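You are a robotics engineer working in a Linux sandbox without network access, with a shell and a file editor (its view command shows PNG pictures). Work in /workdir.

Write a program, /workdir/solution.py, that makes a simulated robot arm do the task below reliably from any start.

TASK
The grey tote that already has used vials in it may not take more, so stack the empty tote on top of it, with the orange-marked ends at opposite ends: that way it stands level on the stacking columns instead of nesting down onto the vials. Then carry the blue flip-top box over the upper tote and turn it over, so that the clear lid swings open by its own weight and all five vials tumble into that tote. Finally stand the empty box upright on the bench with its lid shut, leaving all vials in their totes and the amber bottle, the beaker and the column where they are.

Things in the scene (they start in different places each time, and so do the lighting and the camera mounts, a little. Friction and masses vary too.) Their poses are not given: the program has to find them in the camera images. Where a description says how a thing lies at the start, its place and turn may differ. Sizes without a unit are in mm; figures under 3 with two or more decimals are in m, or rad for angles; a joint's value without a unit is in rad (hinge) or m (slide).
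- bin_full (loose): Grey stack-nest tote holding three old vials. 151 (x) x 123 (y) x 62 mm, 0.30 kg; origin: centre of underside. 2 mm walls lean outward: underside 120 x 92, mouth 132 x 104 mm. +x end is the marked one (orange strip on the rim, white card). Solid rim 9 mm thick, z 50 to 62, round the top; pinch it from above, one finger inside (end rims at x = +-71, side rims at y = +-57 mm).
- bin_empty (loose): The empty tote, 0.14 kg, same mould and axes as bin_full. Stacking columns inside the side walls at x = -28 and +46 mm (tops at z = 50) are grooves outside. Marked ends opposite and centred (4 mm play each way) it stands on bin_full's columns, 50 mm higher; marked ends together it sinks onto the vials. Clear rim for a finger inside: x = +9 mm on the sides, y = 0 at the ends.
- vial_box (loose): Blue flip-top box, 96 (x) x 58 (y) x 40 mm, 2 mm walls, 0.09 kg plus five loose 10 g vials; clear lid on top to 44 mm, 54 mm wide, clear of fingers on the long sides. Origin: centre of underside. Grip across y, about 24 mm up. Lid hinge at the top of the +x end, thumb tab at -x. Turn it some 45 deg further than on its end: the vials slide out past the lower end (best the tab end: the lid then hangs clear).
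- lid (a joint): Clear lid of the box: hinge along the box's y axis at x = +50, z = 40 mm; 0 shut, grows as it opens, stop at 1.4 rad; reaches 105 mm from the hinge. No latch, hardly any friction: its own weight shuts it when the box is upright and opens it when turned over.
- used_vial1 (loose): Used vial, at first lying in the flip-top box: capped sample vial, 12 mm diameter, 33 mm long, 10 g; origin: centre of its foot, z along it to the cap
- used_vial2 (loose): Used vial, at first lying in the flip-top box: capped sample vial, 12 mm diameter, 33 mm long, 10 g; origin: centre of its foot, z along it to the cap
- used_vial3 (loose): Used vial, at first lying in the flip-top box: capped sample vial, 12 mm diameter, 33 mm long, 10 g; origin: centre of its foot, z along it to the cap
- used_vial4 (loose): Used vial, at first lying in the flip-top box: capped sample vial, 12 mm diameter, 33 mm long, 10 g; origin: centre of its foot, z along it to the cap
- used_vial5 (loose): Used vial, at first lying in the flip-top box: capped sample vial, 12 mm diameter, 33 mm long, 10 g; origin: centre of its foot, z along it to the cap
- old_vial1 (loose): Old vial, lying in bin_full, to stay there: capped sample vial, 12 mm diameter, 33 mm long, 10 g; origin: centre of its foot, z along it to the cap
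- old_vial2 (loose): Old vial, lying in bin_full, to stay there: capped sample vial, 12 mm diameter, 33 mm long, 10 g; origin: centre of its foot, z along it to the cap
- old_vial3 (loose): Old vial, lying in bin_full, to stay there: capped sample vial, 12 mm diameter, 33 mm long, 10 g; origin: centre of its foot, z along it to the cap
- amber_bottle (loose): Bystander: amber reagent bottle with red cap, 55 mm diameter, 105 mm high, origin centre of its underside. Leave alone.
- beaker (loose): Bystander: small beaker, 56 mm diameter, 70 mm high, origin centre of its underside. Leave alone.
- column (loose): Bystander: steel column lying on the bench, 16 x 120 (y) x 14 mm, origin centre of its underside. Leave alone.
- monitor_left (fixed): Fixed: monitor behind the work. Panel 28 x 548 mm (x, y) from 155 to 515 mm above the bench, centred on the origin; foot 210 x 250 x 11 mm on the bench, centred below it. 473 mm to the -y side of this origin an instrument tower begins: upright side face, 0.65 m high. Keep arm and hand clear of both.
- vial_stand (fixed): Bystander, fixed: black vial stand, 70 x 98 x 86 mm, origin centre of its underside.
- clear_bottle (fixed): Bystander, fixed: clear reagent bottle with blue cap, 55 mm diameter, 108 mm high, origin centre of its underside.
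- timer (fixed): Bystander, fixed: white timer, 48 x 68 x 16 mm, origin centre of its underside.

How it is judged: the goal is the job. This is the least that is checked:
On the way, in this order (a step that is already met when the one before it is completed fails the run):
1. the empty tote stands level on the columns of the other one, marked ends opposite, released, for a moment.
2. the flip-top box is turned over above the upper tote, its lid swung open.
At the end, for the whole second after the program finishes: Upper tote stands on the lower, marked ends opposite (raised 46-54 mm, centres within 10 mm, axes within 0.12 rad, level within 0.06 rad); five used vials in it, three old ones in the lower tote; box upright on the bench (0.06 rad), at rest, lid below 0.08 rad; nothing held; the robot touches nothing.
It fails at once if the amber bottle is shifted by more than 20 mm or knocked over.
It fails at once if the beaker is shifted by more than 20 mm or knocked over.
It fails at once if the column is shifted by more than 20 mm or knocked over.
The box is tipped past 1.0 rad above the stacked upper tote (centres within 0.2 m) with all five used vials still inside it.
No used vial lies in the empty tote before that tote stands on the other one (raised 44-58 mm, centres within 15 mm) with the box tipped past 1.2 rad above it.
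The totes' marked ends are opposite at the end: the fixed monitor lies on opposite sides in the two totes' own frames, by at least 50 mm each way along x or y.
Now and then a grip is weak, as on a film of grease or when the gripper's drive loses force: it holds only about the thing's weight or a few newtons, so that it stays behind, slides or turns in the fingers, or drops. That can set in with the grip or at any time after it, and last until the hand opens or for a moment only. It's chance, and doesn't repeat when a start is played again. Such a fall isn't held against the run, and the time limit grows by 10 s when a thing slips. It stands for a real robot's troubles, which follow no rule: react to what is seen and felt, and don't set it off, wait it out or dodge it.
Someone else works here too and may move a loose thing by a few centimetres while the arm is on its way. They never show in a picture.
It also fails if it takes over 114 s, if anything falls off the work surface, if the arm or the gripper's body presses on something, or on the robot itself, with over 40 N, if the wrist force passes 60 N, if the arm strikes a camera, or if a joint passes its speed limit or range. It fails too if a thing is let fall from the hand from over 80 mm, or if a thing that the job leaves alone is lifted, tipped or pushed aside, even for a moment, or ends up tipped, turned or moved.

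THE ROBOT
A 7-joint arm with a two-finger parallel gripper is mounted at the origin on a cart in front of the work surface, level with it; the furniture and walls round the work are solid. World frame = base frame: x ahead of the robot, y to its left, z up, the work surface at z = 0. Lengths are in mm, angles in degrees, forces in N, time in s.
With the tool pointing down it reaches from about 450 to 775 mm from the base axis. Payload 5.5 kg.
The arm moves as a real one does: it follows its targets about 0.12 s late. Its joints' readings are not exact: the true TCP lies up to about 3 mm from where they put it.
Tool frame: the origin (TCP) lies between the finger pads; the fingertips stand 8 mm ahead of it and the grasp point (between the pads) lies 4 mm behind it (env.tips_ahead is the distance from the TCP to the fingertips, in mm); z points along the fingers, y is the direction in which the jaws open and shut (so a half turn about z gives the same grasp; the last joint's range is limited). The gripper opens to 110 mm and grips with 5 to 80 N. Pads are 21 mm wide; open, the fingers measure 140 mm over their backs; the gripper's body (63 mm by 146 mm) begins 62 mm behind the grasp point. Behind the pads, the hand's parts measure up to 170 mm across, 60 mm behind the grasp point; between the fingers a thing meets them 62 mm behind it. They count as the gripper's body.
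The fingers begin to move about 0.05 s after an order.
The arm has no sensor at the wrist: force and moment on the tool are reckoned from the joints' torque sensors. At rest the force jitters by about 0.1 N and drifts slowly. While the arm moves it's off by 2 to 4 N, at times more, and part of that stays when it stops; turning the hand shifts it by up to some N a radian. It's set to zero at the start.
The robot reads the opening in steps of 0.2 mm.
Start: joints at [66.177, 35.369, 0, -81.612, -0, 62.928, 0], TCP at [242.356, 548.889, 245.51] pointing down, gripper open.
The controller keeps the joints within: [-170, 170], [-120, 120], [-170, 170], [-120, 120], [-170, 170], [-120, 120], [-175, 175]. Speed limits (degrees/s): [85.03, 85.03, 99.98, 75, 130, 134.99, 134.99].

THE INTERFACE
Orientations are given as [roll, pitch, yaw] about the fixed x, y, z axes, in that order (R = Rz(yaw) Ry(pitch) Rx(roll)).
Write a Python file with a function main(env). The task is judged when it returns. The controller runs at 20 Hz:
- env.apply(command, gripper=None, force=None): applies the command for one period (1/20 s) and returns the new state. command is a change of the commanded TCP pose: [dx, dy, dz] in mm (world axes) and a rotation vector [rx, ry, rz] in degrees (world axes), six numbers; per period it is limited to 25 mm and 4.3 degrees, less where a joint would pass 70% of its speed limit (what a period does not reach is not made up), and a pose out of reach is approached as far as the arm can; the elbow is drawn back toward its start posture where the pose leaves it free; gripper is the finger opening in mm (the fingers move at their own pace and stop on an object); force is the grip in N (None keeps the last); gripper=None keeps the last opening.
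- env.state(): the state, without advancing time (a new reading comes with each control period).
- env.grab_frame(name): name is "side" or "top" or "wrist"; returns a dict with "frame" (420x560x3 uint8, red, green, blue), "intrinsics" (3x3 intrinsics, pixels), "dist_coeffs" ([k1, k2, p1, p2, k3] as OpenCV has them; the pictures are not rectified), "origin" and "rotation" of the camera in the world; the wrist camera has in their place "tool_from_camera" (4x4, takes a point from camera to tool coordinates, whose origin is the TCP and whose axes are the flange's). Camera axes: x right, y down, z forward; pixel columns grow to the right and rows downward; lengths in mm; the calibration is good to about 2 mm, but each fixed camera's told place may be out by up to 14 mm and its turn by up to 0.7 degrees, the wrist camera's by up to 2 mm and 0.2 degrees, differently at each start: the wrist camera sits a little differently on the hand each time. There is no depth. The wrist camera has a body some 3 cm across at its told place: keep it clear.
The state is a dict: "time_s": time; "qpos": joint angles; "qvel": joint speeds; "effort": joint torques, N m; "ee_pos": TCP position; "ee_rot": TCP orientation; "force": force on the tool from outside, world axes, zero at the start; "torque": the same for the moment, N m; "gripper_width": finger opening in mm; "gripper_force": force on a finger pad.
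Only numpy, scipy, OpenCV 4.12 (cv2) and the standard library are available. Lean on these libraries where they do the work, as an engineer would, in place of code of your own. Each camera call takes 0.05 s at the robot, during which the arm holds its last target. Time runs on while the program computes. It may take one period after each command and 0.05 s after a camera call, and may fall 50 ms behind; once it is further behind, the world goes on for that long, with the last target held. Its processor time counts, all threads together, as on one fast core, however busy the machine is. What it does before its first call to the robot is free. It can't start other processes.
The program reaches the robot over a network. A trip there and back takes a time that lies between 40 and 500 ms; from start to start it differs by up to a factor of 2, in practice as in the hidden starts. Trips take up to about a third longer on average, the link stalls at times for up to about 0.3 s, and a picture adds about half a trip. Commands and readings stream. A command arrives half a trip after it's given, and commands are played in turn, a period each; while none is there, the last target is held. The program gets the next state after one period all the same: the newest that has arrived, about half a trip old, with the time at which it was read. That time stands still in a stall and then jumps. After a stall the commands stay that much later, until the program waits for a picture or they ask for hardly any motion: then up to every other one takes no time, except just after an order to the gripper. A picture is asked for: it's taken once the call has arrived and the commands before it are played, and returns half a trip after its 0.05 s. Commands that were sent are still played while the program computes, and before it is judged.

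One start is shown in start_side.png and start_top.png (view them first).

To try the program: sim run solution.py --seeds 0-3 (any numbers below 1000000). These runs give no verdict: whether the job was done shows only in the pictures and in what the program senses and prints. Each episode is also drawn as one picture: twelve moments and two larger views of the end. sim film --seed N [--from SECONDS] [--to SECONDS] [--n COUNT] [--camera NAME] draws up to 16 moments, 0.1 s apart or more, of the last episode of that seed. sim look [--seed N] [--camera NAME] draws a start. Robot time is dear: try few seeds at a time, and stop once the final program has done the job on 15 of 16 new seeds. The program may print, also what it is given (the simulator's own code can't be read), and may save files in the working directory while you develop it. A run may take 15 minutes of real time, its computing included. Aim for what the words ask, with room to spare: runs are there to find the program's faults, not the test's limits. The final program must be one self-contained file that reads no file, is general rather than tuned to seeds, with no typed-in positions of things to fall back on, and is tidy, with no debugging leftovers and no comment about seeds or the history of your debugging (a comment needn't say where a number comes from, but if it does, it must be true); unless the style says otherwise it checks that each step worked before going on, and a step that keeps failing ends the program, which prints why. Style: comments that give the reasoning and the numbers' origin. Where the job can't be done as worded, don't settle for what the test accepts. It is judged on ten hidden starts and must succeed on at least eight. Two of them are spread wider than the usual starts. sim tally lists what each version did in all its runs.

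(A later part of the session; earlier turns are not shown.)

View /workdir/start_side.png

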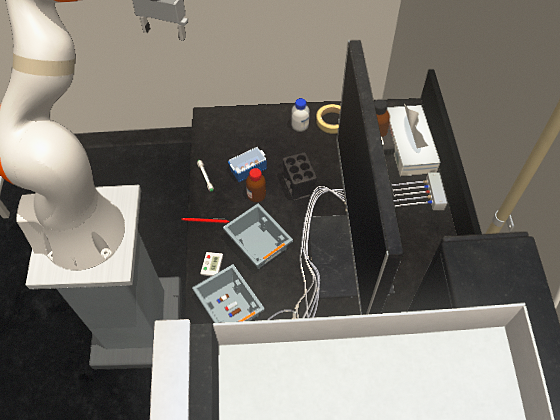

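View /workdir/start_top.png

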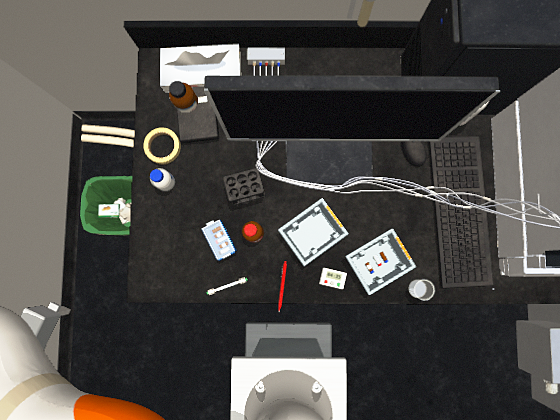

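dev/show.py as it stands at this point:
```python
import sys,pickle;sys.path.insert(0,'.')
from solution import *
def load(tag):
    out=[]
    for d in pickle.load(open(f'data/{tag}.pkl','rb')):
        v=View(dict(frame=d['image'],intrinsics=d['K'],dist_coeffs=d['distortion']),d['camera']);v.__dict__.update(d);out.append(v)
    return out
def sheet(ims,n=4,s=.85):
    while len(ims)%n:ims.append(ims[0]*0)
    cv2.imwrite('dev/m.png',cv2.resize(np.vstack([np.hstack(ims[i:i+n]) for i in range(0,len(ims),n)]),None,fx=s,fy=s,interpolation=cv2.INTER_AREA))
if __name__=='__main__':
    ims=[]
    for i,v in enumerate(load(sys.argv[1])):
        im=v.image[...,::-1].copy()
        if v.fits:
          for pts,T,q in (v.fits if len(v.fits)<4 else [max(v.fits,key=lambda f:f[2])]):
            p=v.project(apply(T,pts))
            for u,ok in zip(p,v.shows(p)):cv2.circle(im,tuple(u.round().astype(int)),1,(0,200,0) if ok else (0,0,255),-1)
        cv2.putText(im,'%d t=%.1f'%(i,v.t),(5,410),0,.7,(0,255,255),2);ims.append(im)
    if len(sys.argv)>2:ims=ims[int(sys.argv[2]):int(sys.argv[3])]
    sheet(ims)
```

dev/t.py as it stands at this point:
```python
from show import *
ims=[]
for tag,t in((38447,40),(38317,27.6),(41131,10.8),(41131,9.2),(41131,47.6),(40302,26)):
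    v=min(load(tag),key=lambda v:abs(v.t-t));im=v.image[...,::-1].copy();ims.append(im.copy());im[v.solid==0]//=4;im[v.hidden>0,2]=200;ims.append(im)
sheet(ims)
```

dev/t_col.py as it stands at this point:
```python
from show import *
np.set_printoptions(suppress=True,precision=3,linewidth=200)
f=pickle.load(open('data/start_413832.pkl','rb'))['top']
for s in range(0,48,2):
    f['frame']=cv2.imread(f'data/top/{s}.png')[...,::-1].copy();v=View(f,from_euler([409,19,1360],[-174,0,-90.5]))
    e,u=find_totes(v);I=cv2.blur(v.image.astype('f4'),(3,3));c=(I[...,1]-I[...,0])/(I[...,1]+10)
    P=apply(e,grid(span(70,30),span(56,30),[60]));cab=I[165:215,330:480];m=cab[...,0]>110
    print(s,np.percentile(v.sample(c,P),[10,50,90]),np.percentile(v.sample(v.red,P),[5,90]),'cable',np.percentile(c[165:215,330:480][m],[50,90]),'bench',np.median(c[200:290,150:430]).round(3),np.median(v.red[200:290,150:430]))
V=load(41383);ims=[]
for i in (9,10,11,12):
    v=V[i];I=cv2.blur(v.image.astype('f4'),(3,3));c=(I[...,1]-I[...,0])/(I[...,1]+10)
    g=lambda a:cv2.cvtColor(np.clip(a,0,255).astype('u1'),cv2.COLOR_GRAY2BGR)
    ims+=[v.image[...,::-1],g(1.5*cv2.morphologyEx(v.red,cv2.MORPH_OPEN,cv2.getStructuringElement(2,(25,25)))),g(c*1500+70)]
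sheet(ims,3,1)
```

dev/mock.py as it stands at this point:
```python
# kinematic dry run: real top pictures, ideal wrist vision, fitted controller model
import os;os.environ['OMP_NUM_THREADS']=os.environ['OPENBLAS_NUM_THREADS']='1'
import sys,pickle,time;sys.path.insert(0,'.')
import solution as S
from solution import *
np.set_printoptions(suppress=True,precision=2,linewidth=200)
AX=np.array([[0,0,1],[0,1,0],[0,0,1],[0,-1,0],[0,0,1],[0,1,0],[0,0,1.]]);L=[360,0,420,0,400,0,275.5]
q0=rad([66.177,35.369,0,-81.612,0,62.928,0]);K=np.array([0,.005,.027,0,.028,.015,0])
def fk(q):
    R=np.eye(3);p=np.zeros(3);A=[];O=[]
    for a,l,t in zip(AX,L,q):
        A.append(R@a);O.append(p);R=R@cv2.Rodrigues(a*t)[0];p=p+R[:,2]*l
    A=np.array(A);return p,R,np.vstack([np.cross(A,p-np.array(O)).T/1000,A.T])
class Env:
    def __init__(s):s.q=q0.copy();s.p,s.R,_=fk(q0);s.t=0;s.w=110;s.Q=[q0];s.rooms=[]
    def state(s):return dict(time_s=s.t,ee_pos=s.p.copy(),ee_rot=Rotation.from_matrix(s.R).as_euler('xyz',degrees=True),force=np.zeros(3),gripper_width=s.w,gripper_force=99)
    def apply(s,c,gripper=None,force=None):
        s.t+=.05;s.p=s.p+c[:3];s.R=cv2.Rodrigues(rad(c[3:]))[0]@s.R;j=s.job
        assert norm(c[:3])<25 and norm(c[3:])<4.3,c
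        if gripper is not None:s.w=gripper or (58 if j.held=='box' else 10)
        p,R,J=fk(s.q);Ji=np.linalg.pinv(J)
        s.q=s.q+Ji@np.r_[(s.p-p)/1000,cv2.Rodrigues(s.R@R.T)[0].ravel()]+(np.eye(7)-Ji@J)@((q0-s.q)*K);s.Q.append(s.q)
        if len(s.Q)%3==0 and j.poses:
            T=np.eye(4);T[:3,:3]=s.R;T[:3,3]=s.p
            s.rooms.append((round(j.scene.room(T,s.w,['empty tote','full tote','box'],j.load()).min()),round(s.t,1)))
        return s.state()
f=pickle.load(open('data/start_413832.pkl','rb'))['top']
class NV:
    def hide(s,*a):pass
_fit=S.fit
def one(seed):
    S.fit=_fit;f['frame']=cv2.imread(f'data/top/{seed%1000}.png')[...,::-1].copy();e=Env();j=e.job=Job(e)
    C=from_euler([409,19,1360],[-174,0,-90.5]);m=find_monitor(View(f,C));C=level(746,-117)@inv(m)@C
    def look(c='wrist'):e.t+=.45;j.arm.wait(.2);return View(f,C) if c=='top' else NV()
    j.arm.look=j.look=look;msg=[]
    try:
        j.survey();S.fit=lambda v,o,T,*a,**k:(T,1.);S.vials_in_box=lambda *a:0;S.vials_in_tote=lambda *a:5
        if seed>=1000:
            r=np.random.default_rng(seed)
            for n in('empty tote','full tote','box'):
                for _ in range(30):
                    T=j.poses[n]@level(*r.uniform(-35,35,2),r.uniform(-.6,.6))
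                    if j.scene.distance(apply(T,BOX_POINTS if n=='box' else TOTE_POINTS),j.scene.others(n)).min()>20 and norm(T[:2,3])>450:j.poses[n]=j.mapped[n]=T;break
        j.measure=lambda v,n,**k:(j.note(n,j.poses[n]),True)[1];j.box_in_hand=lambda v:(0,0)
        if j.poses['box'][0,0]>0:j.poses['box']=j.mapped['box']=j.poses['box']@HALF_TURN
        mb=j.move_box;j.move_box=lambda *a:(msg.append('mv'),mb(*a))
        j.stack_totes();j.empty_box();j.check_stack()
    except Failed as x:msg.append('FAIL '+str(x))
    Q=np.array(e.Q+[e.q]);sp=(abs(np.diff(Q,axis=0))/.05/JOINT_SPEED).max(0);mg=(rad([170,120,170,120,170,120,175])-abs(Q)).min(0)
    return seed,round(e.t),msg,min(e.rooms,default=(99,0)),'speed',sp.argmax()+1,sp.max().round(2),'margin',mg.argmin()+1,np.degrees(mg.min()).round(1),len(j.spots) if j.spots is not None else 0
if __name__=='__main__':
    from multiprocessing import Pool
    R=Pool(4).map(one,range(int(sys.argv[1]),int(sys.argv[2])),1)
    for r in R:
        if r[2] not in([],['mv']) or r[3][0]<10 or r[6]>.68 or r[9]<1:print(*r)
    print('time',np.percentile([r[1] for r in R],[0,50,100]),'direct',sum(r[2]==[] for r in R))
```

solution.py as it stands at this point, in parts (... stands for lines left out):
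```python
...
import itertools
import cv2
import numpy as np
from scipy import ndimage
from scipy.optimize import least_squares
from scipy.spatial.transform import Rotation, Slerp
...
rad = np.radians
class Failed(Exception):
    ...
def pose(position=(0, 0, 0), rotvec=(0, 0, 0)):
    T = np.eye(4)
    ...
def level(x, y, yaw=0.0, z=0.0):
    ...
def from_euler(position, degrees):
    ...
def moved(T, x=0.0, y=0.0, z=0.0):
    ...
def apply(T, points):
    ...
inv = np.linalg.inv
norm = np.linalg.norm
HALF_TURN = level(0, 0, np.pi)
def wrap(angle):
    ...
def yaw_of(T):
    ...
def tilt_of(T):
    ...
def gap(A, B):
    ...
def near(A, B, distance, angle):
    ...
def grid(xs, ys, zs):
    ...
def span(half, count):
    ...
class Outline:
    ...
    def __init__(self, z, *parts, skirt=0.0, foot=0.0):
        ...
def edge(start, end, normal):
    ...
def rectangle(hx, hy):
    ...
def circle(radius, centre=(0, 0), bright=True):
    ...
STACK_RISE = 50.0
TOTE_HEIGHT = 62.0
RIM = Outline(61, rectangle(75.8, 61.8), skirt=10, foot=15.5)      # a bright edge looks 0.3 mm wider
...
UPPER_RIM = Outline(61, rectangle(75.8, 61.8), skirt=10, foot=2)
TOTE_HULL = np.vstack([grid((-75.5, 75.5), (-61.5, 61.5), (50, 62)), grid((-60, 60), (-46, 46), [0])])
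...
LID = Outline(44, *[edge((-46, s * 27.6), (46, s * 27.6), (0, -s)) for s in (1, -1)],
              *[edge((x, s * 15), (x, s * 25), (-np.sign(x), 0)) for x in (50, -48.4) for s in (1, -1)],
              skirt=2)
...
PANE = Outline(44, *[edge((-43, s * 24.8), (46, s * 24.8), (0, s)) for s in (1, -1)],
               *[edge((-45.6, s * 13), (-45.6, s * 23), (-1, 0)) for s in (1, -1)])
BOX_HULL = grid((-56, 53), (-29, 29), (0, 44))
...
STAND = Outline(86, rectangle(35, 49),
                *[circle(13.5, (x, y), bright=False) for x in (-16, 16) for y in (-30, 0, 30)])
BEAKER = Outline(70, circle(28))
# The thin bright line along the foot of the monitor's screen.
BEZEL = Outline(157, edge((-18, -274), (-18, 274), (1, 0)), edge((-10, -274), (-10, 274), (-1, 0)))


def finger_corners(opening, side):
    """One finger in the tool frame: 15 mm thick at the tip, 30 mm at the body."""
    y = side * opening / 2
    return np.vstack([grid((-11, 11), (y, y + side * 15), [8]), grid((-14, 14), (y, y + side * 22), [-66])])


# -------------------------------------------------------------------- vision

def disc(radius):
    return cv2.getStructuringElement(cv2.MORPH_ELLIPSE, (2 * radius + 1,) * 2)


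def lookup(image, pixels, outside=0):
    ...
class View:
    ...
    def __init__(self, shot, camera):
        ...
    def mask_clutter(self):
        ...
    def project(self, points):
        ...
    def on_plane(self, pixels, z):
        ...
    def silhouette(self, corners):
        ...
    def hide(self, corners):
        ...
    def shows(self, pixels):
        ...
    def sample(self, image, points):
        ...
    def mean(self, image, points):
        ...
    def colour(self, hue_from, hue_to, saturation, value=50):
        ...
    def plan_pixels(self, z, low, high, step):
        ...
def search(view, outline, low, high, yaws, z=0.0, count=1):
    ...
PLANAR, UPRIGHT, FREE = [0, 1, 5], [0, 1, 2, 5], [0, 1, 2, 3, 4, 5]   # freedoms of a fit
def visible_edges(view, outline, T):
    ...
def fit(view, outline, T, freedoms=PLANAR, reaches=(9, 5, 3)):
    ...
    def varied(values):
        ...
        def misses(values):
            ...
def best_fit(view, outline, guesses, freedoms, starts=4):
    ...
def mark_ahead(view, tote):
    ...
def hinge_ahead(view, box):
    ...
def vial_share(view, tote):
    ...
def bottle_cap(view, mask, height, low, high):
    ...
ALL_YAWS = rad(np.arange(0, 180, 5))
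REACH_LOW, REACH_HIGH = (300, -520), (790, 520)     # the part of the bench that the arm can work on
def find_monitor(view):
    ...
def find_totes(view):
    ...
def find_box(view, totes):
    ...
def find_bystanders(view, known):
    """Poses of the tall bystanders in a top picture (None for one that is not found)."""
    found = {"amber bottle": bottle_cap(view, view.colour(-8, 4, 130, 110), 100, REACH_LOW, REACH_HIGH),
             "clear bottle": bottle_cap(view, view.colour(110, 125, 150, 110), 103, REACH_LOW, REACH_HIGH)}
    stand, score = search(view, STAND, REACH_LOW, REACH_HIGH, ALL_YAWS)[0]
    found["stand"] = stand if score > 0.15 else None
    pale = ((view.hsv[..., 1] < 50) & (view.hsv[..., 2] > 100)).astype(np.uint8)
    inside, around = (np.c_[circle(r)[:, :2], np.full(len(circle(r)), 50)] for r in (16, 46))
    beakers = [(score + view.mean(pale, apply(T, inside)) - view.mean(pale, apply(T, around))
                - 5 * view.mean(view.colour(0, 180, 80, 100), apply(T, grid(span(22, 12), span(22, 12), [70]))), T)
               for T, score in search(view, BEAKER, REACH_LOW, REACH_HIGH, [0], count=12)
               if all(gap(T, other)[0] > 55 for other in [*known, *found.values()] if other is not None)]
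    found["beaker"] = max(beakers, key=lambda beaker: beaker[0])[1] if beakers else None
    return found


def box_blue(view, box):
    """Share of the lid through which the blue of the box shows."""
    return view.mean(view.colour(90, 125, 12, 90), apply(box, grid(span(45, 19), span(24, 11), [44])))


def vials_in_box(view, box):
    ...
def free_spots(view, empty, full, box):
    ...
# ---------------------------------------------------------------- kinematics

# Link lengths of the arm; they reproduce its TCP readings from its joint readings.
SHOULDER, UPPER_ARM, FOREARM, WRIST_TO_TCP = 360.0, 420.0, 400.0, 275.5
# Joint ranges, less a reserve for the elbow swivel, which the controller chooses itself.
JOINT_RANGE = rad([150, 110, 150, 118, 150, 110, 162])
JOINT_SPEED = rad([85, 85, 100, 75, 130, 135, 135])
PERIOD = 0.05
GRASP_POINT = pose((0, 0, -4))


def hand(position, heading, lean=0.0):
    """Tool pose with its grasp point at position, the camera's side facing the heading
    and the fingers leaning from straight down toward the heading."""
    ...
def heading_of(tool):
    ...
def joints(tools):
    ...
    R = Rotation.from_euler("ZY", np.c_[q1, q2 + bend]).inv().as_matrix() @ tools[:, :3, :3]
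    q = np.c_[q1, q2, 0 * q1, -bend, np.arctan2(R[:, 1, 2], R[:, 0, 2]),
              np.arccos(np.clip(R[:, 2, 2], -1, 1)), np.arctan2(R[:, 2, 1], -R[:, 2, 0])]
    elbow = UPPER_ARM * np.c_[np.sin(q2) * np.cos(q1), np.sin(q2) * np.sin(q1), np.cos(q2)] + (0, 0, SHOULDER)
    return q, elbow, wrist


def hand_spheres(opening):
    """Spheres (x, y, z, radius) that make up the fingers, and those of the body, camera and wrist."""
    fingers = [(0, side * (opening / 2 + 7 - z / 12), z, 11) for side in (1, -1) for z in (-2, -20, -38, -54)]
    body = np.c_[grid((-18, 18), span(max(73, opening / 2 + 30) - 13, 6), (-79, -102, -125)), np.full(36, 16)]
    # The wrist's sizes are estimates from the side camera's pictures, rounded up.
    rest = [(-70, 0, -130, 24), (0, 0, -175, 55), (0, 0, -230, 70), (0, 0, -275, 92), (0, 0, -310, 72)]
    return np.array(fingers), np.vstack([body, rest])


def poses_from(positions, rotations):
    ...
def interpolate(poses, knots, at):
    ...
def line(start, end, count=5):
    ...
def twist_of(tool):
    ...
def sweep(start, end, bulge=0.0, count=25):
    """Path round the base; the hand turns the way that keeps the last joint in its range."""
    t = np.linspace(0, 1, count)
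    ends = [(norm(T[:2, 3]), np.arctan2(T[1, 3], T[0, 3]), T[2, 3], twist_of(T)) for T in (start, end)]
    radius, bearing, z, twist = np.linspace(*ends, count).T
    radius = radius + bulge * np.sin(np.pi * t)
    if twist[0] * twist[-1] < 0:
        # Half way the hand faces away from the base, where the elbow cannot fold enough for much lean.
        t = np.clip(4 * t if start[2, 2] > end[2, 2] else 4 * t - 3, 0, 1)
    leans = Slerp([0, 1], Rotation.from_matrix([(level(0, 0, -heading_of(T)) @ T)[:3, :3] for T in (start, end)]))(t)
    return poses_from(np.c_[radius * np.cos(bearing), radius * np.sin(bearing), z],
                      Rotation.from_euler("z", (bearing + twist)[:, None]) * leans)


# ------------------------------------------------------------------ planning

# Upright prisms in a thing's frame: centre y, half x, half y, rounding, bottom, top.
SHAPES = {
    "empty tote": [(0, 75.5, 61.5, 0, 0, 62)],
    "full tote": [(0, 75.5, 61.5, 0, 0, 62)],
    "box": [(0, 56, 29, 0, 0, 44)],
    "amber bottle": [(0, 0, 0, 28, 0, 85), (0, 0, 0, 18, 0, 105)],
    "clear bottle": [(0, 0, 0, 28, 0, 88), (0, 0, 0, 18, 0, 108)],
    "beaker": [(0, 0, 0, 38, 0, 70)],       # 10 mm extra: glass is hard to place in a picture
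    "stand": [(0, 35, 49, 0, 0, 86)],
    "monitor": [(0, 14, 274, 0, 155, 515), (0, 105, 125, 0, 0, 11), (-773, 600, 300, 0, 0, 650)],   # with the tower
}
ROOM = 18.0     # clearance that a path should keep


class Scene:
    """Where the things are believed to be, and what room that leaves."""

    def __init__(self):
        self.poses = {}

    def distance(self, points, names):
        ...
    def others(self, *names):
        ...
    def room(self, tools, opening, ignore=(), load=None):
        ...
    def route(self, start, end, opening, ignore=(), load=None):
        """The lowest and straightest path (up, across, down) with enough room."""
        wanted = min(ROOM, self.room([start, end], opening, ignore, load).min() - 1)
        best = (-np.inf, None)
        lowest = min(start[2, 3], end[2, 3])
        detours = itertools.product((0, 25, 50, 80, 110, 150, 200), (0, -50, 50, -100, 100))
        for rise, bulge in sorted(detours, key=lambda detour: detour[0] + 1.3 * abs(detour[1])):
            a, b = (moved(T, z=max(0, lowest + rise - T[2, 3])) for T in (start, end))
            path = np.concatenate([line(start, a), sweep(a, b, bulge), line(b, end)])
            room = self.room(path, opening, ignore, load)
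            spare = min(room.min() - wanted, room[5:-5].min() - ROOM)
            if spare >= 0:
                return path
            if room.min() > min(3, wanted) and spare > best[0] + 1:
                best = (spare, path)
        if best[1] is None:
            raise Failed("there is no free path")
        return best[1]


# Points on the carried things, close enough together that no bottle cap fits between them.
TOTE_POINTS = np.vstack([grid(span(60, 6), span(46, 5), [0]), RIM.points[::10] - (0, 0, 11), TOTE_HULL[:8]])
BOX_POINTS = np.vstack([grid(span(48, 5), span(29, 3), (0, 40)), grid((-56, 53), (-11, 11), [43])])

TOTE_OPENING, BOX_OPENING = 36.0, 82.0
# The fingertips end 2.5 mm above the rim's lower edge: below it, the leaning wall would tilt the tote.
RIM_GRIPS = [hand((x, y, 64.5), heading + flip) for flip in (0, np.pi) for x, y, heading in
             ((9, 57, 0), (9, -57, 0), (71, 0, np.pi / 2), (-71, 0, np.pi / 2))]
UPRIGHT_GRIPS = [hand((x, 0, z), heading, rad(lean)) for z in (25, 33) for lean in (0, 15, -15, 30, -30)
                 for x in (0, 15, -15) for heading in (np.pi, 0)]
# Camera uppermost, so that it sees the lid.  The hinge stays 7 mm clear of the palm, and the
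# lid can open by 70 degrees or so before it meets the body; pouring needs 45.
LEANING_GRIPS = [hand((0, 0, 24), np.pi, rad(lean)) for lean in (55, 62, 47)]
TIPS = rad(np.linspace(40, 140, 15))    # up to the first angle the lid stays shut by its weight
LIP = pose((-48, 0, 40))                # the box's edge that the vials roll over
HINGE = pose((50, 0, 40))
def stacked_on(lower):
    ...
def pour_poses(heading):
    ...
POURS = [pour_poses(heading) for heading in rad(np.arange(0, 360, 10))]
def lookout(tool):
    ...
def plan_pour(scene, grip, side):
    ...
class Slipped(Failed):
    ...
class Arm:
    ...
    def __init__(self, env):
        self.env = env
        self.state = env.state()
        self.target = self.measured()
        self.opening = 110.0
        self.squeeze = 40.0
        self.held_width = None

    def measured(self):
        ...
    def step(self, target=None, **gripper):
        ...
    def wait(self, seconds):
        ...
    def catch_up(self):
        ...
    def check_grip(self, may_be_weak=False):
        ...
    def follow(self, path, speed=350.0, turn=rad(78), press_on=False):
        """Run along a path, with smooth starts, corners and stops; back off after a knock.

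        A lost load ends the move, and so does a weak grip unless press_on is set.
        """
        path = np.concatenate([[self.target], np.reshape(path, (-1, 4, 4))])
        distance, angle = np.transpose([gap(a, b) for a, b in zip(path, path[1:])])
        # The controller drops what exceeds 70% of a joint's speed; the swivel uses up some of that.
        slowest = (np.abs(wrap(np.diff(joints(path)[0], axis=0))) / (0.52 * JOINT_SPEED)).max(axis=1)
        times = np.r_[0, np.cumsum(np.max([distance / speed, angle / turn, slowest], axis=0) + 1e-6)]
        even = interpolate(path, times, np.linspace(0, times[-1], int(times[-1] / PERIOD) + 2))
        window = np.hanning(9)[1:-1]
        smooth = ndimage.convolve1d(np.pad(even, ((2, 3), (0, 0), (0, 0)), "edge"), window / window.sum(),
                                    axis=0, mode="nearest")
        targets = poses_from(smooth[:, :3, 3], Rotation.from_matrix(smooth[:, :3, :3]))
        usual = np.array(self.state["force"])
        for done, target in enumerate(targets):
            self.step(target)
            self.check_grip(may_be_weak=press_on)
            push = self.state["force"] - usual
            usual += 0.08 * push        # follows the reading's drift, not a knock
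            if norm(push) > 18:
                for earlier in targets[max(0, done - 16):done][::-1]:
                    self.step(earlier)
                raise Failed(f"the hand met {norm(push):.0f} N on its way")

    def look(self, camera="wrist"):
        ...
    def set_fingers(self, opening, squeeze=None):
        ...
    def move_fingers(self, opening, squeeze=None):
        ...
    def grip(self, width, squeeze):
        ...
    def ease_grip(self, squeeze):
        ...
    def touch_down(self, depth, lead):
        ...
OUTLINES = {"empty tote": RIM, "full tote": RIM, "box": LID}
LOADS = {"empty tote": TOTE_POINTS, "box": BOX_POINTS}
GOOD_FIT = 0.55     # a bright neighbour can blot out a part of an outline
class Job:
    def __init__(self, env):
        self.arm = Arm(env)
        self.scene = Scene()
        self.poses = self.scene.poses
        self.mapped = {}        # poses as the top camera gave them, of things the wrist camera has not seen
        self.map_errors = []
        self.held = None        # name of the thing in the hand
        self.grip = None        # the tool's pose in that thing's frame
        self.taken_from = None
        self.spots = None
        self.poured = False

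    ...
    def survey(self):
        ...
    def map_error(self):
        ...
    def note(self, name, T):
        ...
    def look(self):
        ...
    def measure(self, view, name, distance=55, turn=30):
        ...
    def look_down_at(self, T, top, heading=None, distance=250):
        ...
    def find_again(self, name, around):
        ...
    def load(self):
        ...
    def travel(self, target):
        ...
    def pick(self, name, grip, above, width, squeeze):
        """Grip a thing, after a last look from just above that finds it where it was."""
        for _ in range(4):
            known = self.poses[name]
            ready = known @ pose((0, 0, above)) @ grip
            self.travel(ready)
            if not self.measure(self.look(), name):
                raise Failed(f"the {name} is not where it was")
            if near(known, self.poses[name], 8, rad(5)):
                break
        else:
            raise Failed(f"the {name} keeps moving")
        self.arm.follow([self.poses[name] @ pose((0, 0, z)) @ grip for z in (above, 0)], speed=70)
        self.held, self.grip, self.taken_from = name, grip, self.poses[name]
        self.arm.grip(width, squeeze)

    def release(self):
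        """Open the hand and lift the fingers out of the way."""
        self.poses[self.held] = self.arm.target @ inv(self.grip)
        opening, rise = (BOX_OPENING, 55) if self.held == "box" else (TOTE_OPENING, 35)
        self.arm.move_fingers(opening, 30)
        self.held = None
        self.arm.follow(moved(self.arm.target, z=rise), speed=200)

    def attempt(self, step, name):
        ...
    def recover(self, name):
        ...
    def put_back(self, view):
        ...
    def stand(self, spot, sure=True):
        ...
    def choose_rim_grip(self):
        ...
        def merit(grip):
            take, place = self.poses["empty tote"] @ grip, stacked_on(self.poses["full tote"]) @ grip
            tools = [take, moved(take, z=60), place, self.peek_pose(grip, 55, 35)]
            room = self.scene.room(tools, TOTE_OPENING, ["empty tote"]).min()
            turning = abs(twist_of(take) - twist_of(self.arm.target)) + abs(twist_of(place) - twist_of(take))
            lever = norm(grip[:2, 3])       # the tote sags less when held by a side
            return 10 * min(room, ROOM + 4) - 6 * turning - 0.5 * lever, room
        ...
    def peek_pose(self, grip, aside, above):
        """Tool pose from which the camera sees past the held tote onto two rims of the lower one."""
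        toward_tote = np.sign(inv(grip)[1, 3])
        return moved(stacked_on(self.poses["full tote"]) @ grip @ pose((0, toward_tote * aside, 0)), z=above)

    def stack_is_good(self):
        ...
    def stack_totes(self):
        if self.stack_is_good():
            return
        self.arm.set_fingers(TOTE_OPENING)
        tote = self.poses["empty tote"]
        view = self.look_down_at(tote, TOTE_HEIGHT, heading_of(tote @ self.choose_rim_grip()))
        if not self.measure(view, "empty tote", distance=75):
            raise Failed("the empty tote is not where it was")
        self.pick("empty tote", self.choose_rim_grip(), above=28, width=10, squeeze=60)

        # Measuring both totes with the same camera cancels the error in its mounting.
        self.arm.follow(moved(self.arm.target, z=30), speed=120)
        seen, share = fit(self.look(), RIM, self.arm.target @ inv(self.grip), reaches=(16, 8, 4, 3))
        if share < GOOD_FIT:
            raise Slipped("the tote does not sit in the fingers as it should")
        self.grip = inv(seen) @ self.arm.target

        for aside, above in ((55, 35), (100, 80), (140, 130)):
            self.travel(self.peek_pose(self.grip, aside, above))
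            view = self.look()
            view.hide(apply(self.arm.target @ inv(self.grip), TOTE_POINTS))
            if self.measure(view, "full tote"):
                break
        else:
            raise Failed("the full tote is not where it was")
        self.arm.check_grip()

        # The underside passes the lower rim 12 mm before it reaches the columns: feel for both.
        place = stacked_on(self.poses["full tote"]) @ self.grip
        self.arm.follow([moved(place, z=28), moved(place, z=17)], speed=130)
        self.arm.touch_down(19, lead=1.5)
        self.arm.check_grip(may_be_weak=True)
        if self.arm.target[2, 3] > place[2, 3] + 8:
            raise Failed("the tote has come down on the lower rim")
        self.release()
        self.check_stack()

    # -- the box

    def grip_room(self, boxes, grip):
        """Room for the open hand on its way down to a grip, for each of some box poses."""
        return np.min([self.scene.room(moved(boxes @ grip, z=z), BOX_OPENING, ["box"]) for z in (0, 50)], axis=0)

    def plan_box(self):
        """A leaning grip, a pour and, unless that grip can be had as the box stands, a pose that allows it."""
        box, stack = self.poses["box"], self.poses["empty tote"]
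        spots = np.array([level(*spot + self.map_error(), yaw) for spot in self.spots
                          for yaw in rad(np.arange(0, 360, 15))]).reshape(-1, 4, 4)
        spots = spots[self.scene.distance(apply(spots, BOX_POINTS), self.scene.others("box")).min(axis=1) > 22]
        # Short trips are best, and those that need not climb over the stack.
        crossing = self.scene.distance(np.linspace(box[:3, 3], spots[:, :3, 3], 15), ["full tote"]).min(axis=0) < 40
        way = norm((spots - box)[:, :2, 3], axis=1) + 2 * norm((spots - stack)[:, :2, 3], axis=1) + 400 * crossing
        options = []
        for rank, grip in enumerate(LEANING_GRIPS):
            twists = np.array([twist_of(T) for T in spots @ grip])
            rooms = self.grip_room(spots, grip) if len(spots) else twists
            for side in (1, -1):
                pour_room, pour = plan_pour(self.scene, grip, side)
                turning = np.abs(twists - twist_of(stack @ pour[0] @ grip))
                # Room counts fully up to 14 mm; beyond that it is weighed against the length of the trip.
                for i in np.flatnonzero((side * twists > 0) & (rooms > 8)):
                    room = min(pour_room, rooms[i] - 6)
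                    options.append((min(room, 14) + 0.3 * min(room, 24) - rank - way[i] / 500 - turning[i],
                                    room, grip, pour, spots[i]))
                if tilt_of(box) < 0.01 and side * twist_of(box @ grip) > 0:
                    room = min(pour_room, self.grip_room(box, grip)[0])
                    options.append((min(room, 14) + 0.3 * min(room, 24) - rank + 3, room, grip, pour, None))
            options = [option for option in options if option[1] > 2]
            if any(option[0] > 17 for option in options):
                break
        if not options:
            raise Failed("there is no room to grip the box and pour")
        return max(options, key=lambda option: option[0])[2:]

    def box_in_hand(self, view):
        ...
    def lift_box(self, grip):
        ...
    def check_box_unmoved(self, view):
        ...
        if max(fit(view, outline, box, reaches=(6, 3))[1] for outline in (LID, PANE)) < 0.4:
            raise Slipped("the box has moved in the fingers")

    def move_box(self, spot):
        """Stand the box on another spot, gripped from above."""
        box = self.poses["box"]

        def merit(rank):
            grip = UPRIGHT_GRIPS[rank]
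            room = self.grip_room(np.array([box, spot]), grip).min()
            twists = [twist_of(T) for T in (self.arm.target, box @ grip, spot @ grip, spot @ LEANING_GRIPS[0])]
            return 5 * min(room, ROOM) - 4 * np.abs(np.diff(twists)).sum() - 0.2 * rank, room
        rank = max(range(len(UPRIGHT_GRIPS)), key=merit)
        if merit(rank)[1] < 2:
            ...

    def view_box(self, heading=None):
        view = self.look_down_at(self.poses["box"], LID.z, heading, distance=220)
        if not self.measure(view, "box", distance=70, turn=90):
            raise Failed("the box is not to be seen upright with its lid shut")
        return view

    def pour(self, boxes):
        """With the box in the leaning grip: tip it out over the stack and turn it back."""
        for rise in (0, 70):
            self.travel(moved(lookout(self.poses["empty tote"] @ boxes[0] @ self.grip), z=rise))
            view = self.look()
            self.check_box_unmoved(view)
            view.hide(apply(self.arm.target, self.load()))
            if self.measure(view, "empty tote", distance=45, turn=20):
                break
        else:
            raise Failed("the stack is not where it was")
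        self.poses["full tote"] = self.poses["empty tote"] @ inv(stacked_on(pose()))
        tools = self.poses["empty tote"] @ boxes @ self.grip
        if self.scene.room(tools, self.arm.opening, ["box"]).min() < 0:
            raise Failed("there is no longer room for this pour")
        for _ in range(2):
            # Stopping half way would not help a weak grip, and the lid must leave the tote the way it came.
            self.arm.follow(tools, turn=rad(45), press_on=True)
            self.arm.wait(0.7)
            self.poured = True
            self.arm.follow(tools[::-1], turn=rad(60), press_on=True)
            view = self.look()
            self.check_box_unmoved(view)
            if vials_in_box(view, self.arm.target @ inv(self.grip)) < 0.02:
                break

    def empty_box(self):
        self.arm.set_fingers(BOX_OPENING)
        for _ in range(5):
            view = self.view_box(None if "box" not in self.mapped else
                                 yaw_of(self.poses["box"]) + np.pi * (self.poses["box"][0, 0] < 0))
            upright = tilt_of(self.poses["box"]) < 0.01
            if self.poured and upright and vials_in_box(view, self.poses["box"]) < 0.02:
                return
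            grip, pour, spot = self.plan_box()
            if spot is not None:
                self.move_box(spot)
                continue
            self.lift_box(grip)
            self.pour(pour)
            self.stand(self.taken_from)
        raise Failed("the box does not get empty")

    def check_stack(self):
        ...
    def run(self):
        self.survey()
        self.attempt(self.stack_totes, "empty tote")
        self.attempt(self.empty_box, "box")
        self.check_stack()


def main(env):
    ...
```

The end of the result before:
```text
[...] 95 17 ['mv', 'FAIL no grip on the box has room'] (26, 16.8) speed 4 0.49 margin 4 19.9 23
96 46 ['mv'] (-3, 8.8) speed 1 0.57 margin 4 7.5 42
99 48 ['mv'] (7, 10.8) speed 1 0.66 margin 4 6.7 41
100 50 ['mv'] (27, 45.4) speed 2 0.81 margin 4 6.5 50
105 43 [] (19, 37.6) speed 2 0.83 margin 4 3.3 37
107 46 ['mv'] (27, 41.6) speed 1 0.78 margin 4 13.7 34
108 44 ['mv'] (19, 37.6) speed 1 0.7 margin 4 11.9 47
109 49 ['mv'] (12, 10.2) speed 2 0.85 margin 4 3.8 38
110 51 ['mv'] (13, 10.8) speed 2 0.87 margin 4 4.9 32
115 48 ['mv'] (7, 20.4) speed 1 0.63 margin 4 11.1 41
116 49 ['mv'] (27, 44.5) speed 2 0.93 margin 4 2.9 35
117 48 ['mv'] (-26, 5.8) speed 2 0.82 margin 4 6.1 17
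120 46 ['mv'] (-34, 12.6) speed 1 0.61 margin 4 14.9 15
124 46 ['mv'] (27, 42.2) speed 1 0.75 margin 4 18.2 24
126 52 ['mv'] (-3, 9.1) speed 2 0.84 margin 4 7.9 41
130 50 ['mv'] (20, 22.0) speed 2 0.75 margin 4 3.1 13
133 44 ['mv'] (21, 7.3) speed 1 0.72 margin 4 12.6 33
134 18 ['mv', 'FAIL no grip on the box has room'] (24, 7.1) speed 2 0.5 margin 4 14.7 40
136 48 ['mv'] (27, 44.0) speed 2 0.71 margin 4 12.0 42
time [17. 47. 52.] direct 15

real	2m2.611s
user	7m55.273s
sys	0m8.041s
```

```bash
cd /workdir; cat > dev/t.py <<'E'
from mock import *
import mock
D=lambda T:np.r_[T[:3,3],np.degrees(yaw_of(T))].round()
J=[];oi=Job.__init__
def ini(s,e):oi(s,e);J.append(s)
Job.__init__=ini
oa=Env.apply
def ap(s,*a,**k):
    n=len(s.rooms);r=oa(s,*a,**k);j=s.job
    if len(s.rooms)>n and s.rooms[-1][0]<4 and s.rooms[-1]==min(s.rooms):
        T=j.arm.target;s.info=(s.rooms[-1],D(T),np.degrees(joints(T[None])[0][0]).round(),{n:round(j.scene.room(T,s.w,j.scene.others(n),j.load())[0]) for n in j.poses})
    return r
Env.apply=ap;ims=[]
for s in (3,28,37,96,117,120,126,25,54,70,94,95,134):
    r=one(s);j=J[-1];print(s,getattr(j.arm.env,'info',''))
    if len(r[2])>1:
        b=j.poses['box'];print(D(b),norm(b[:2,3]),{n:round(j.scene.room(b@UPRIGHT_GRIPS[0],82,j.scene.others(n))[0]) for n in j.poses},max(j.grip_room(b,g)[0] for g in UPRIGHT_GRIPS))
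    im=cv2.imread(f'data/top/{s}.png')[120:320,125:465].copy();cv2.putText(im,str(s),(5,195),0,.5,(0,255,0));ims.append(im)
from show import sheet;sheet(ims,4,1.4)
E
python3 dev/t.py
```

View /workdir/dev/m.png

```text
3 ((-2, 9.6), array([ 562.,  233.,  165., -145.]), array([ 23.,  42.,   0., -83.,  -0.,  55., -13.]), {'empty tote': 218, 'full tote': 43, 'box': 78, 'monitor': 38, 'amber bottle': 0, 'clear bottle': 95, 'stand': 31, 'beaker': 223})
28 ((2, 6.5), array([ 534., -286.,   60.,   82.]), array([-28.,  51.,  -0., -85.,  -0.,  44.,  70.]), {'empty tote': -10, 'full tote': 118, 'box': 81, 'monitor': 104, 'amber bottle': 118, 'clear bottle': 118, 'stand': 118, 'beaker': 2})
37 ((0, 8.9), array([542.,  58., 146., -86.]), array([  6.,  37.,   0., -96.,   0.,  47., -88.]), {'empty tote': 107, 'full tote': 23, 'box': 204, 'monitor': 67, 'amber bottle': 0, 'clear bottle': 204, 'stand': 67, 'beaker': 204})
96 ((-3, 8.8), array([556., 269., 146., 179.]), array([ 26.,  45.,   0., -82.,  -0.,  54.,  27.]), {'empty tote': 119, 'full tote': 23, 'box': 204, 'monitor': 116, 'clear bottle': -3, 'stand': 60, 'beaker': 204})
117 ((-26, 5.8), array([ 496.,  256.,   85., -130.]), array([ 27.,  44.,   0., -94.,   0.,  41., -23.]), {'empty tote': -24, 'full tote': 44, 'box': 143, 'monitor': 129, 'amber bottle': 43, 'clear bottle': 101, 'stand': -24, 'beaker': 143})
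120 ((-34, 12.6), array([554., -76., 113., 145.]), array([ -8.,  42.,  -0., -94.,  -0.,  44.,  27.]), {'empty tote': 168, 'full tote': -10, 'box': 61, 'monitor': 70, 'amber bottle': 87, 'clear bottle': 171, 'stand': -34, 'beaker': 137})
126 ((-3, 9.1), array([583., 305., 145., 143.]), array([ 28.,  49.,   0., -73.,  -0.,  58.,  65.]), {'empty tote': 156, 'full tote': 23, 'box': 203, 'monitor': 117, 'amber bottle': 118, 'clear bottle': -3, 'stand': 45, 'beaker': 203})
25 
[ 438. -135.    0. -124.] 458.25291039431886 {'empty tote': -28, 'full tote': -16, 'box': 8, 'monitor': 79, 'amber bottle': 79, 'clear bottle': 79, 'stand': 79, 'beaker': 79} -11.251631913626532
54 
[ 451. -323.    0. -168.] 554.4106363612921 {'empty tote': 79, 'full tote': 79, 'box': 8, 'monitor': 79, 'amber bottle': 79, 'clear bottle': 79, 'stand': 79, 'beaker': -15} -9.41471186067242
70 
[ 432. -306.    0.  166.] 529.3654673274041 {'empty tote': 79, 'full tote': 79, 'box': 8, 'monitor': 79, 'amber bottle': 79, 'clear bottle': 79, 'stand': 79, 'beaker': -9} 3.313517080019018
94 
[ 438.  233.    0. -128.] 495.80475441710047 {'empty tote': -22, 'full tote': -5, 'box': 8, 'monitor': 79, 'amber bottle': 79, 'clear bottle': 79, 'stand': 79, 'beaker': 79} -7.5913387361608144
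95 
[608. 267.   0. 176.] 664.4399097374421 {'empty tote': 58, 'full tote': 67, 'box': 8, 'monitor': 73, 'amber bottle': 76, 'clear bottle': -5, 'stand': 46, 'beaker': 79} 11.653222544182729
134 
[ 514. -253.    0.  170.] 572.7852828956769 {'empty tote': -15, 'full tote': 2, 'box': 8, 'monitor': 79, 'amber bottle': 79, 'clear bottle': 79, 'stand': 79, 'beaker': 79} -8.109256169521245
```

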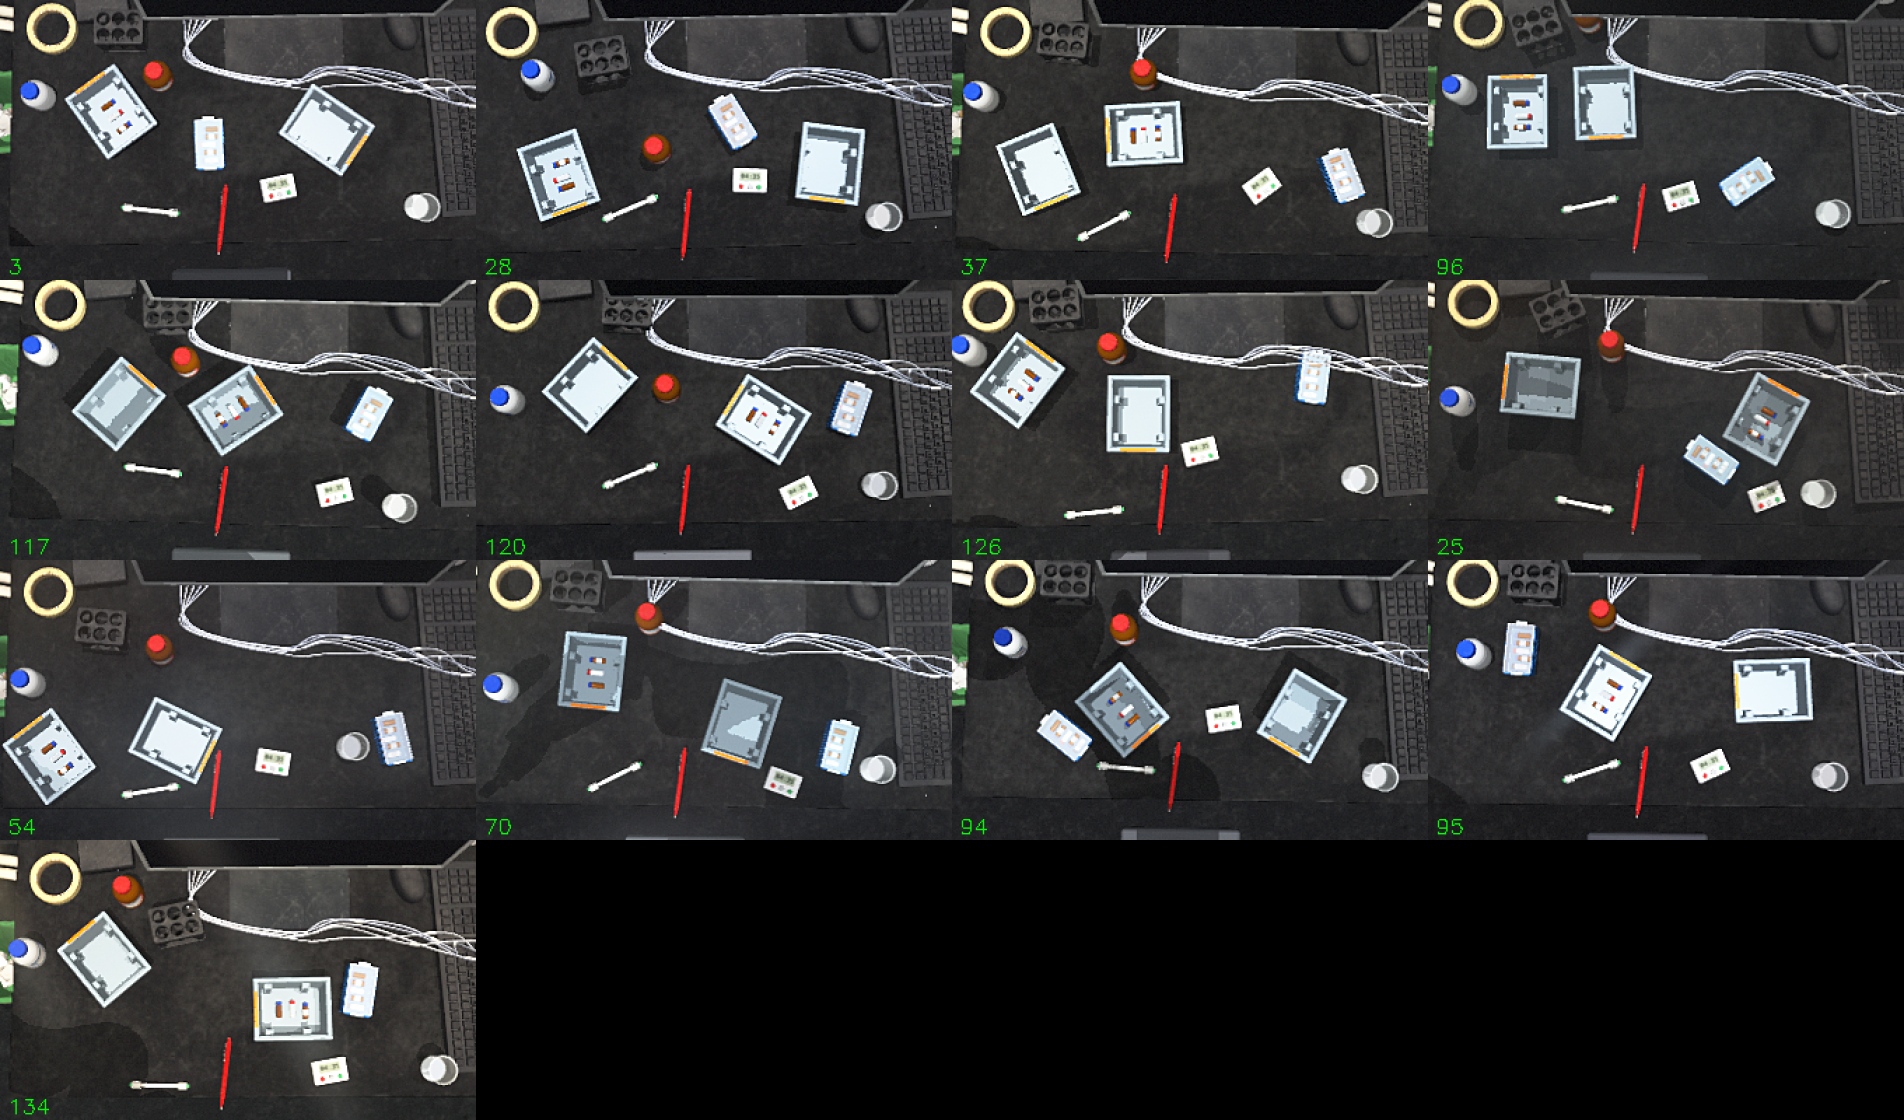

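```bash
cd /workdir; python3 - <<'E'
exec(open('dev/ed.py').read())
B("def finger_corners","# -------------------------------------------------------------------- vision",'''def finger_corners(opening, side):
    """One finger in the tool frame: 15 mm thick, from its tip to the body."""
    return grid((-12, 12), (side * opening / 2, side * (opening / 2 + 15)), (8, -66))


''')
R("[(0, side * (opening / 2 + 7 - z / 12), z, 11) for side in (1, -1) for z in (-2, -20, -38, -54)]","np.c_[grid((-5, 5), span(opening / 2 + 7.5, 2), (1, -16, -33, -50)), np.full(16, 8)]")
R("return np.array(fingers), np","return fingers, np")
B("    stand, score = search(view, STAND","def box_blue",'''
    def apart(T, distance):
        return all(gap(T, other)[0] > distance for other in [*known, *found.values()] if other is not None)

    pale = ((view.hsv[..., 1] < 50) & (view.hsv[..., 2] > 100)).astype(np.uint8)
    found["stand"] = next((T for T, score in search(view, STAND, REACH_LOW, REACH_HIGH, ALL_YAWS[::2], count=8)
                           if score > 0.15 and apart(T, 65) and view.mean(view.red, apply(T, STAND.points)) < 110), None)

    # The beaker is a pale round patch on dark ground, without the colours of a cap or a button.
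    inside, around = (apply(pose((0, 0, 50)), Outline(0, circle(radius)).points) for radius in (16, 46))
    coloured = view.colour(0, 180, 80, 100)
    beakers = [(score + view.mean(pale, apply(T, inside)) - view.mean(pale, apply(T, around))
                - 5 * view.mean(coloured, apply(T, grid(span(22, 12), span(22, 12), [70]))), T)
               for T, score in search(view, BEAKER, REACH_LOW, REACH_HIGH, [0], count=12) if apart(T, 55)]
    if beakers:
        rough = max(beakers, key=lambda beaker: beaker[0])[1]
        # Seen from the side, foot and mouth lie apart: centre both on the patch.
        glass = np.vstack([Outline(z, circle(24), circle(27)).points for z in (0, 70)])
        lit = np.minimum(cv2.blur(view.red, (2, 2)), 130)
        found["beaker"] = max((rough @ level(x, y) for x, y, _ in grid(span(14, 15), span(14, 15), [0])),
                              key=lambda T: view.mean(lit, apply(T, glass)))
    return found


''')
R('''[(0, 0, 0, 38, 0, 70)],       # 10 mm extra''','''[(0, 0, 0, 31, 0, 70)],       # 3 mm extra''')
R('''def hand_spheres(''','''def joint_step(q, tool):
    """The least change of the joints q that brings the tool to a pose nearby, and the projection
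    onto the changes that leave the tool where it is."""
    T, axes, origins = np.eye(4), [], []
    for axis, length, angle in zip(JOINT_AXES, (SHOULDER, 0, UPPER_ARM, 0, FOREARM, 0, WRIST_TO_TCP), q):
        axes.append(T[:3, :3] @ axis)
        origins.append(T[:3, 3])
        T = T @ pose(rotvec=axis * angle) @ pose((0, 0, length))
    jacobian = np.c_[np.cross(axes, T[:3, 3] - origins), axes].T
    inverse = np.linalg.pinv(jacobian)
    error = np.r_[(tool - T)[:3, 3], Rotation.from_matrix(tool[:3, :3] @ T[:3, :3].T).as_rotvec()]
    return inverse @ error, np.eye(7) - inverse @ jacobian


def timetable(path, q, rest, speed, turn):
    """When to pass each pose of a path that begins at the joints q.

    The controller drops what would exceed 70% of a joint's speed, so its moves are
    predicted here, with its pull toward the rest posture, and kept to 56%.
    """
    for _ in range(3):
        q = q + joint_step(q, path[0])[0]
    times = [0.0]
    for a, b in zip(path, path[1:]):
        distance, angle = gap(a, b)
        change, idle = joint_step(q, b)
        drift = idle @ (ELBOW_PULL * (rest - q))
        spare = np.maximum(0.56 * JOINT_SPEED - np.maximum(np.sign(change) * drift, 0), 0.2 * JOINT_SPEED)
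        climb = abs(a[2, 3] - b[2, 3]) / 200    # slower up and down, so that smoothing cuts the corners less
        duration = max(distance / speed, angle / turn, climb, *np.abs(change) / spare, 1e-6)
        q = q + change + drift * duration
        times.append(times[-1] + duration)
    return np.array(times)


def hand_spheres(''')
R('''PERIOD = 0.05''','''JOINT_AXES = np.array([(0, 0, 1), (0, 1, 0), (0, 0, 1), (0, -1, 0), (0, 0, 1), (0, 1, 0), (0, 0, 1)])
ELBOW_PULL = np.array([0, 0.1, 0.54, 0, 0.56, 0.3, 0])      # per second; fitted to recorded moves
PERIOD = 0.05''')
B("        distance, angle = np.transpose([gap","        even = ",'''        times = timetable(path, rad(self.state["qpos"]), self.rest, speed, turn)
''')
R('''        self.opening = 110.0''','''        self.rest = rad(self.state["qpos"])
        self.opening = 110.0''')
R('''        wanted = min(ROOM, self.room([start, end], opening, ignore, load).min() - 1)
''','''        ends = self.room([start, end], opening, ignore, load)
        if ends[1] < TIGHT:
            raise Failed("there is no room where the hand has to go")
        wanted = min(ROOM, ends.min() - 1)
''')
R('''should keep
''','''should keep
TIGHT = -3.0    # the least for a pose without alternative: the hand's body is modelled 3 mm too large
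''')
R("TOTE_OPENING, BOX_OPENING = 36.0, 82.0","TOTE_OPENING, BOX_OPENING, NARROW_OPENING = 36.0, 82.0, 68.0")
R("for z in (25, 33) for","for z in (25, 34) for");R("for x in (0, 15, -15) for","for x in (0, 14, -14, 28, -28) for")
B("            tools = [take, moved","            turning =",'''            peek = self.peek_pose(grip, 55, 35)
            room = self.scene.room([take, moved(take, z=60), place, peek], TOTE_OPENING, ["empty tote"]).min()
''')
R("- 6 * turning - 0.5 * lever, room","- 6 * turning - 0.5 * lever - 0.5 * peek[2, 3], room")
R('''        return moved(stacked_on(self.poses["full tote"]) @ grip @ pose((0, toward_tote * aside, 0)), z=above)
''','''        low = stacked_on(self.poses["full tote"]) @ grip @ pose((0, toward_tote * aside, 0))
        tools = np.array([moved(low, z=above + rise) for rise in (0, 20, 45)])       # higher beside a bottle
        rooms = self.scene.distance(apply(tools @ inv(grip), TOTE_POINTS), self.scene.others("empty tote")).min(axis=1)
        return tools[np.argmax(np.minimum(rooms, ROOM))]
''')
R("self.arm.follow([moved(place, z=28), moved(place, z=17)], speed=130)","self.arm.follow([moved(place, z=self.arm.target[2, 3] - place[2, 3]), moved(place, z=17)], speed=120)")
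R('''def grip_room(self, boxes, grip):''','''def grip_room(self, boxes, grip, opening=BOX_OPENING):''')
R('''for each of some box poses."""''','''for several box poses or several grips."""''')
R('''z=z), BOX_OPENING, ["box"]) for z in (0, 50)]''','''z=z), opening, ["box"]) for z in (0, 50)]''')
B("    def plan_box(","        # Short trips",'''    def upright_rooms(self, box):
        return self.grip_room(box, np.array(UPRIGHT_GRIPS), NARROW_OPENING)

    def box_spots(self):
        """Poses on the bare bench that the box can be carried to from where it is."""
        spots = np.array([level(*spot + self.map_error(), yaw) for spot in self.spots
                          for yaw in rad(np.arange(0, 360, 15))]).reshape(-1, 4, 4)
        spots = spots[self.scene.distance(apply(spots, BOX_POINTS), self.scene.others("box")).min(axis=1) > 22]
        grip = UPRIGHT_GRIPS[np.argmax(np.minimum(self.upright_rooms(self.poses["box"]), 10))]
        return spots[self.grip_room(spots, grip) > 8] if len(spots) else spots

    def make_way(self):
        """Move the box first if it stands so close that the stack would leave the hand no room beside it."""
        now = self.upright_rooms(self.poses["box"]).max()
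        self.poses["stack"] = stacked_on(self.poses["full tote"])
        blocked = self.upright_rooms(self.poses["box"]).max() < min(8, now - 2)
        del self.poses["stack"]
        if not blocked:
            return
        self.arm.set_fingers(BOX_OPENING)
        self.measure(self.view_box(), "full tote", distance=20, turn=5)
        spots, box = self.box_spots(), self.poses["box"]
        away = self.scene.distance(apply(spots, BOX_POINTS), ["full tote", "empty tote"]).min(axis=1)
        if len(spots):
            self.move_box(spots[np.argmax(np.minimum(away, 75) - [gap(T, box) @ np.array([0.1, 5]) for T in spots])])

    def plan_box(self):
        """A leaning grip, a pour and, unless that grip can be had as the box stands, a pose that allows it."""
        box, stack, spots = self.poses["box"], self.poses["empty tote"], self.box_spots()
''')
R('''    "box": [(0, 56''','''    "stack": [(0, 75.5, 61.5, 0, 0, 62)],
    "box": [(0, 56''')
B('''
        def merit(rank):''','''    def pour(self''','''        rooms = np.minimum(self.upright_rooms(box), self.upright_rooms(spot))
        twists = [[twist_of(T) for T in (self.arm.target, box @ grip, spot @ grip, spot @ LEANING_GRIPS[0])]
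                  for grip in UPRIGHT_GRIPS]
        best = np.argmax(8 * np.minimum(rooms, ROOM) - 4 * np.abs(np.diff(twists)).sum(axis=1) - 0.15 * np.arange(len(rooms)))
        if rooms[best] < TIGHT:
            raise Failed("no grip on the box has room")
        if self.grip_room(box, UPRIGHT_GRIPS[best])[0] < 10:
            self.arm.set_fingers(NARROW_OPENING)
        self.lift_box(UPRIGHT_GRIPS[best])
        self.stand(spot)

    def view_box(self):
        box, heading = self.poses["box"], None
        if "box" in self.mapped:
            heading = yaw_of(box) + np.pi * (box[0, 0] < 0)     # along the box, away from the base
        view = self.look_down_at(box, LID.z, heading, distance=220)
        if not self.measure(view, "box", distance=70, turn=90):
            raise Failed("the box is not to be seen upright with its lid shut")
        return view

''')
B("            view = self.view_box(None","            upright =","            view = self.view_box()\n")
R('''        self.attempt(self.stack_totes''','''        self.attempt(self.make_way, "box")
        self.attempt(self.stack_totes''')
R('''        opening, rise = (BOX_OPENING, 55) if self.held == "box" else (TOTE_OPENING, 35)
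        self.arm.move_fingers(opening, 30)''','''        rise = 55 if self.held == "box" else 35
        self.arm.move_fingers(self.opening_before, 30)''')
R('''        self.arm.grip(width, squeeze)''','''        self.opening_before = self.arm.opening
        self.arm.grip(width, squeeze)''')
R('''        self.taken_from = None
''','''        self.taken_from = None
        self.opening_before = None
''')
W()
E
sed -i "s/return dict(time_s=s.t,/return dict(time_s=s.t,qpos=np.degrees(s.q),/; s/j.stack_totes();/j.make_way();j.stack_totes();/" dev/mock.py; time python3 dev/mock.py 0 140;  python3 dev/mock.py 1000 1140
```

```text
51 51 ['mv'] (6, 22.6) speed 1 0.56 margin 4 7.5 9
54 48 ['mv'] (9, 18.7) speed 2 0.56 margin 4 6.8 16
76 48 ['mv'] (8, 5.8) speed 7 0.56 margin 4 14.5 30
95 24 ['mv', 'FAIL there is no free path'] (15, 19.6) speed 4 0.56 margin 4 19.9 23
115 56 ['mv', 'mv'] (11, 4.3) speed 1 0.56 margin 4 5.3 41
120 49 ['mv'] (7, 5.3) speed 1 0.56 margin 4 14.9 15
134 58 ['mv', 'mv'] (24, 18.6) speed 1 0.56 margin 4 4.4 40
time [24. 48. 58.] direct 15
1032 47 ['mv'] (9, 9.3) speed 1 0.56 margin 4 14.6 20
1043 23 ['FAIL there is no free path'] (18, 21.9) speed 1 0.54 margin 4 13.5 46
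1068 42 ['mv', 'FAIL there is no free path'] (13, 34.0) speed 1 0.56 margin 4 11.5 34
1074 57 ['mv', 'mv'] (16, 3.5) speed 1 0.58 margin 4 2.3 22
1082 42 [] (14, 36.3) speed 5 1.26 margin 4 8.2 25
1115 48 ['mv'] (-10, 35.5) speed 1 0.56 margin 4 1.9 41
1126 31 ['mv', 'FAIL there is no free path'] (24, 12.9) speed 4 0.55 margin 6 14.0 41
time [23. 48. 57.] direct 14

real	2m5.618s
user	8m9.256s
sys	0m7.228s
```

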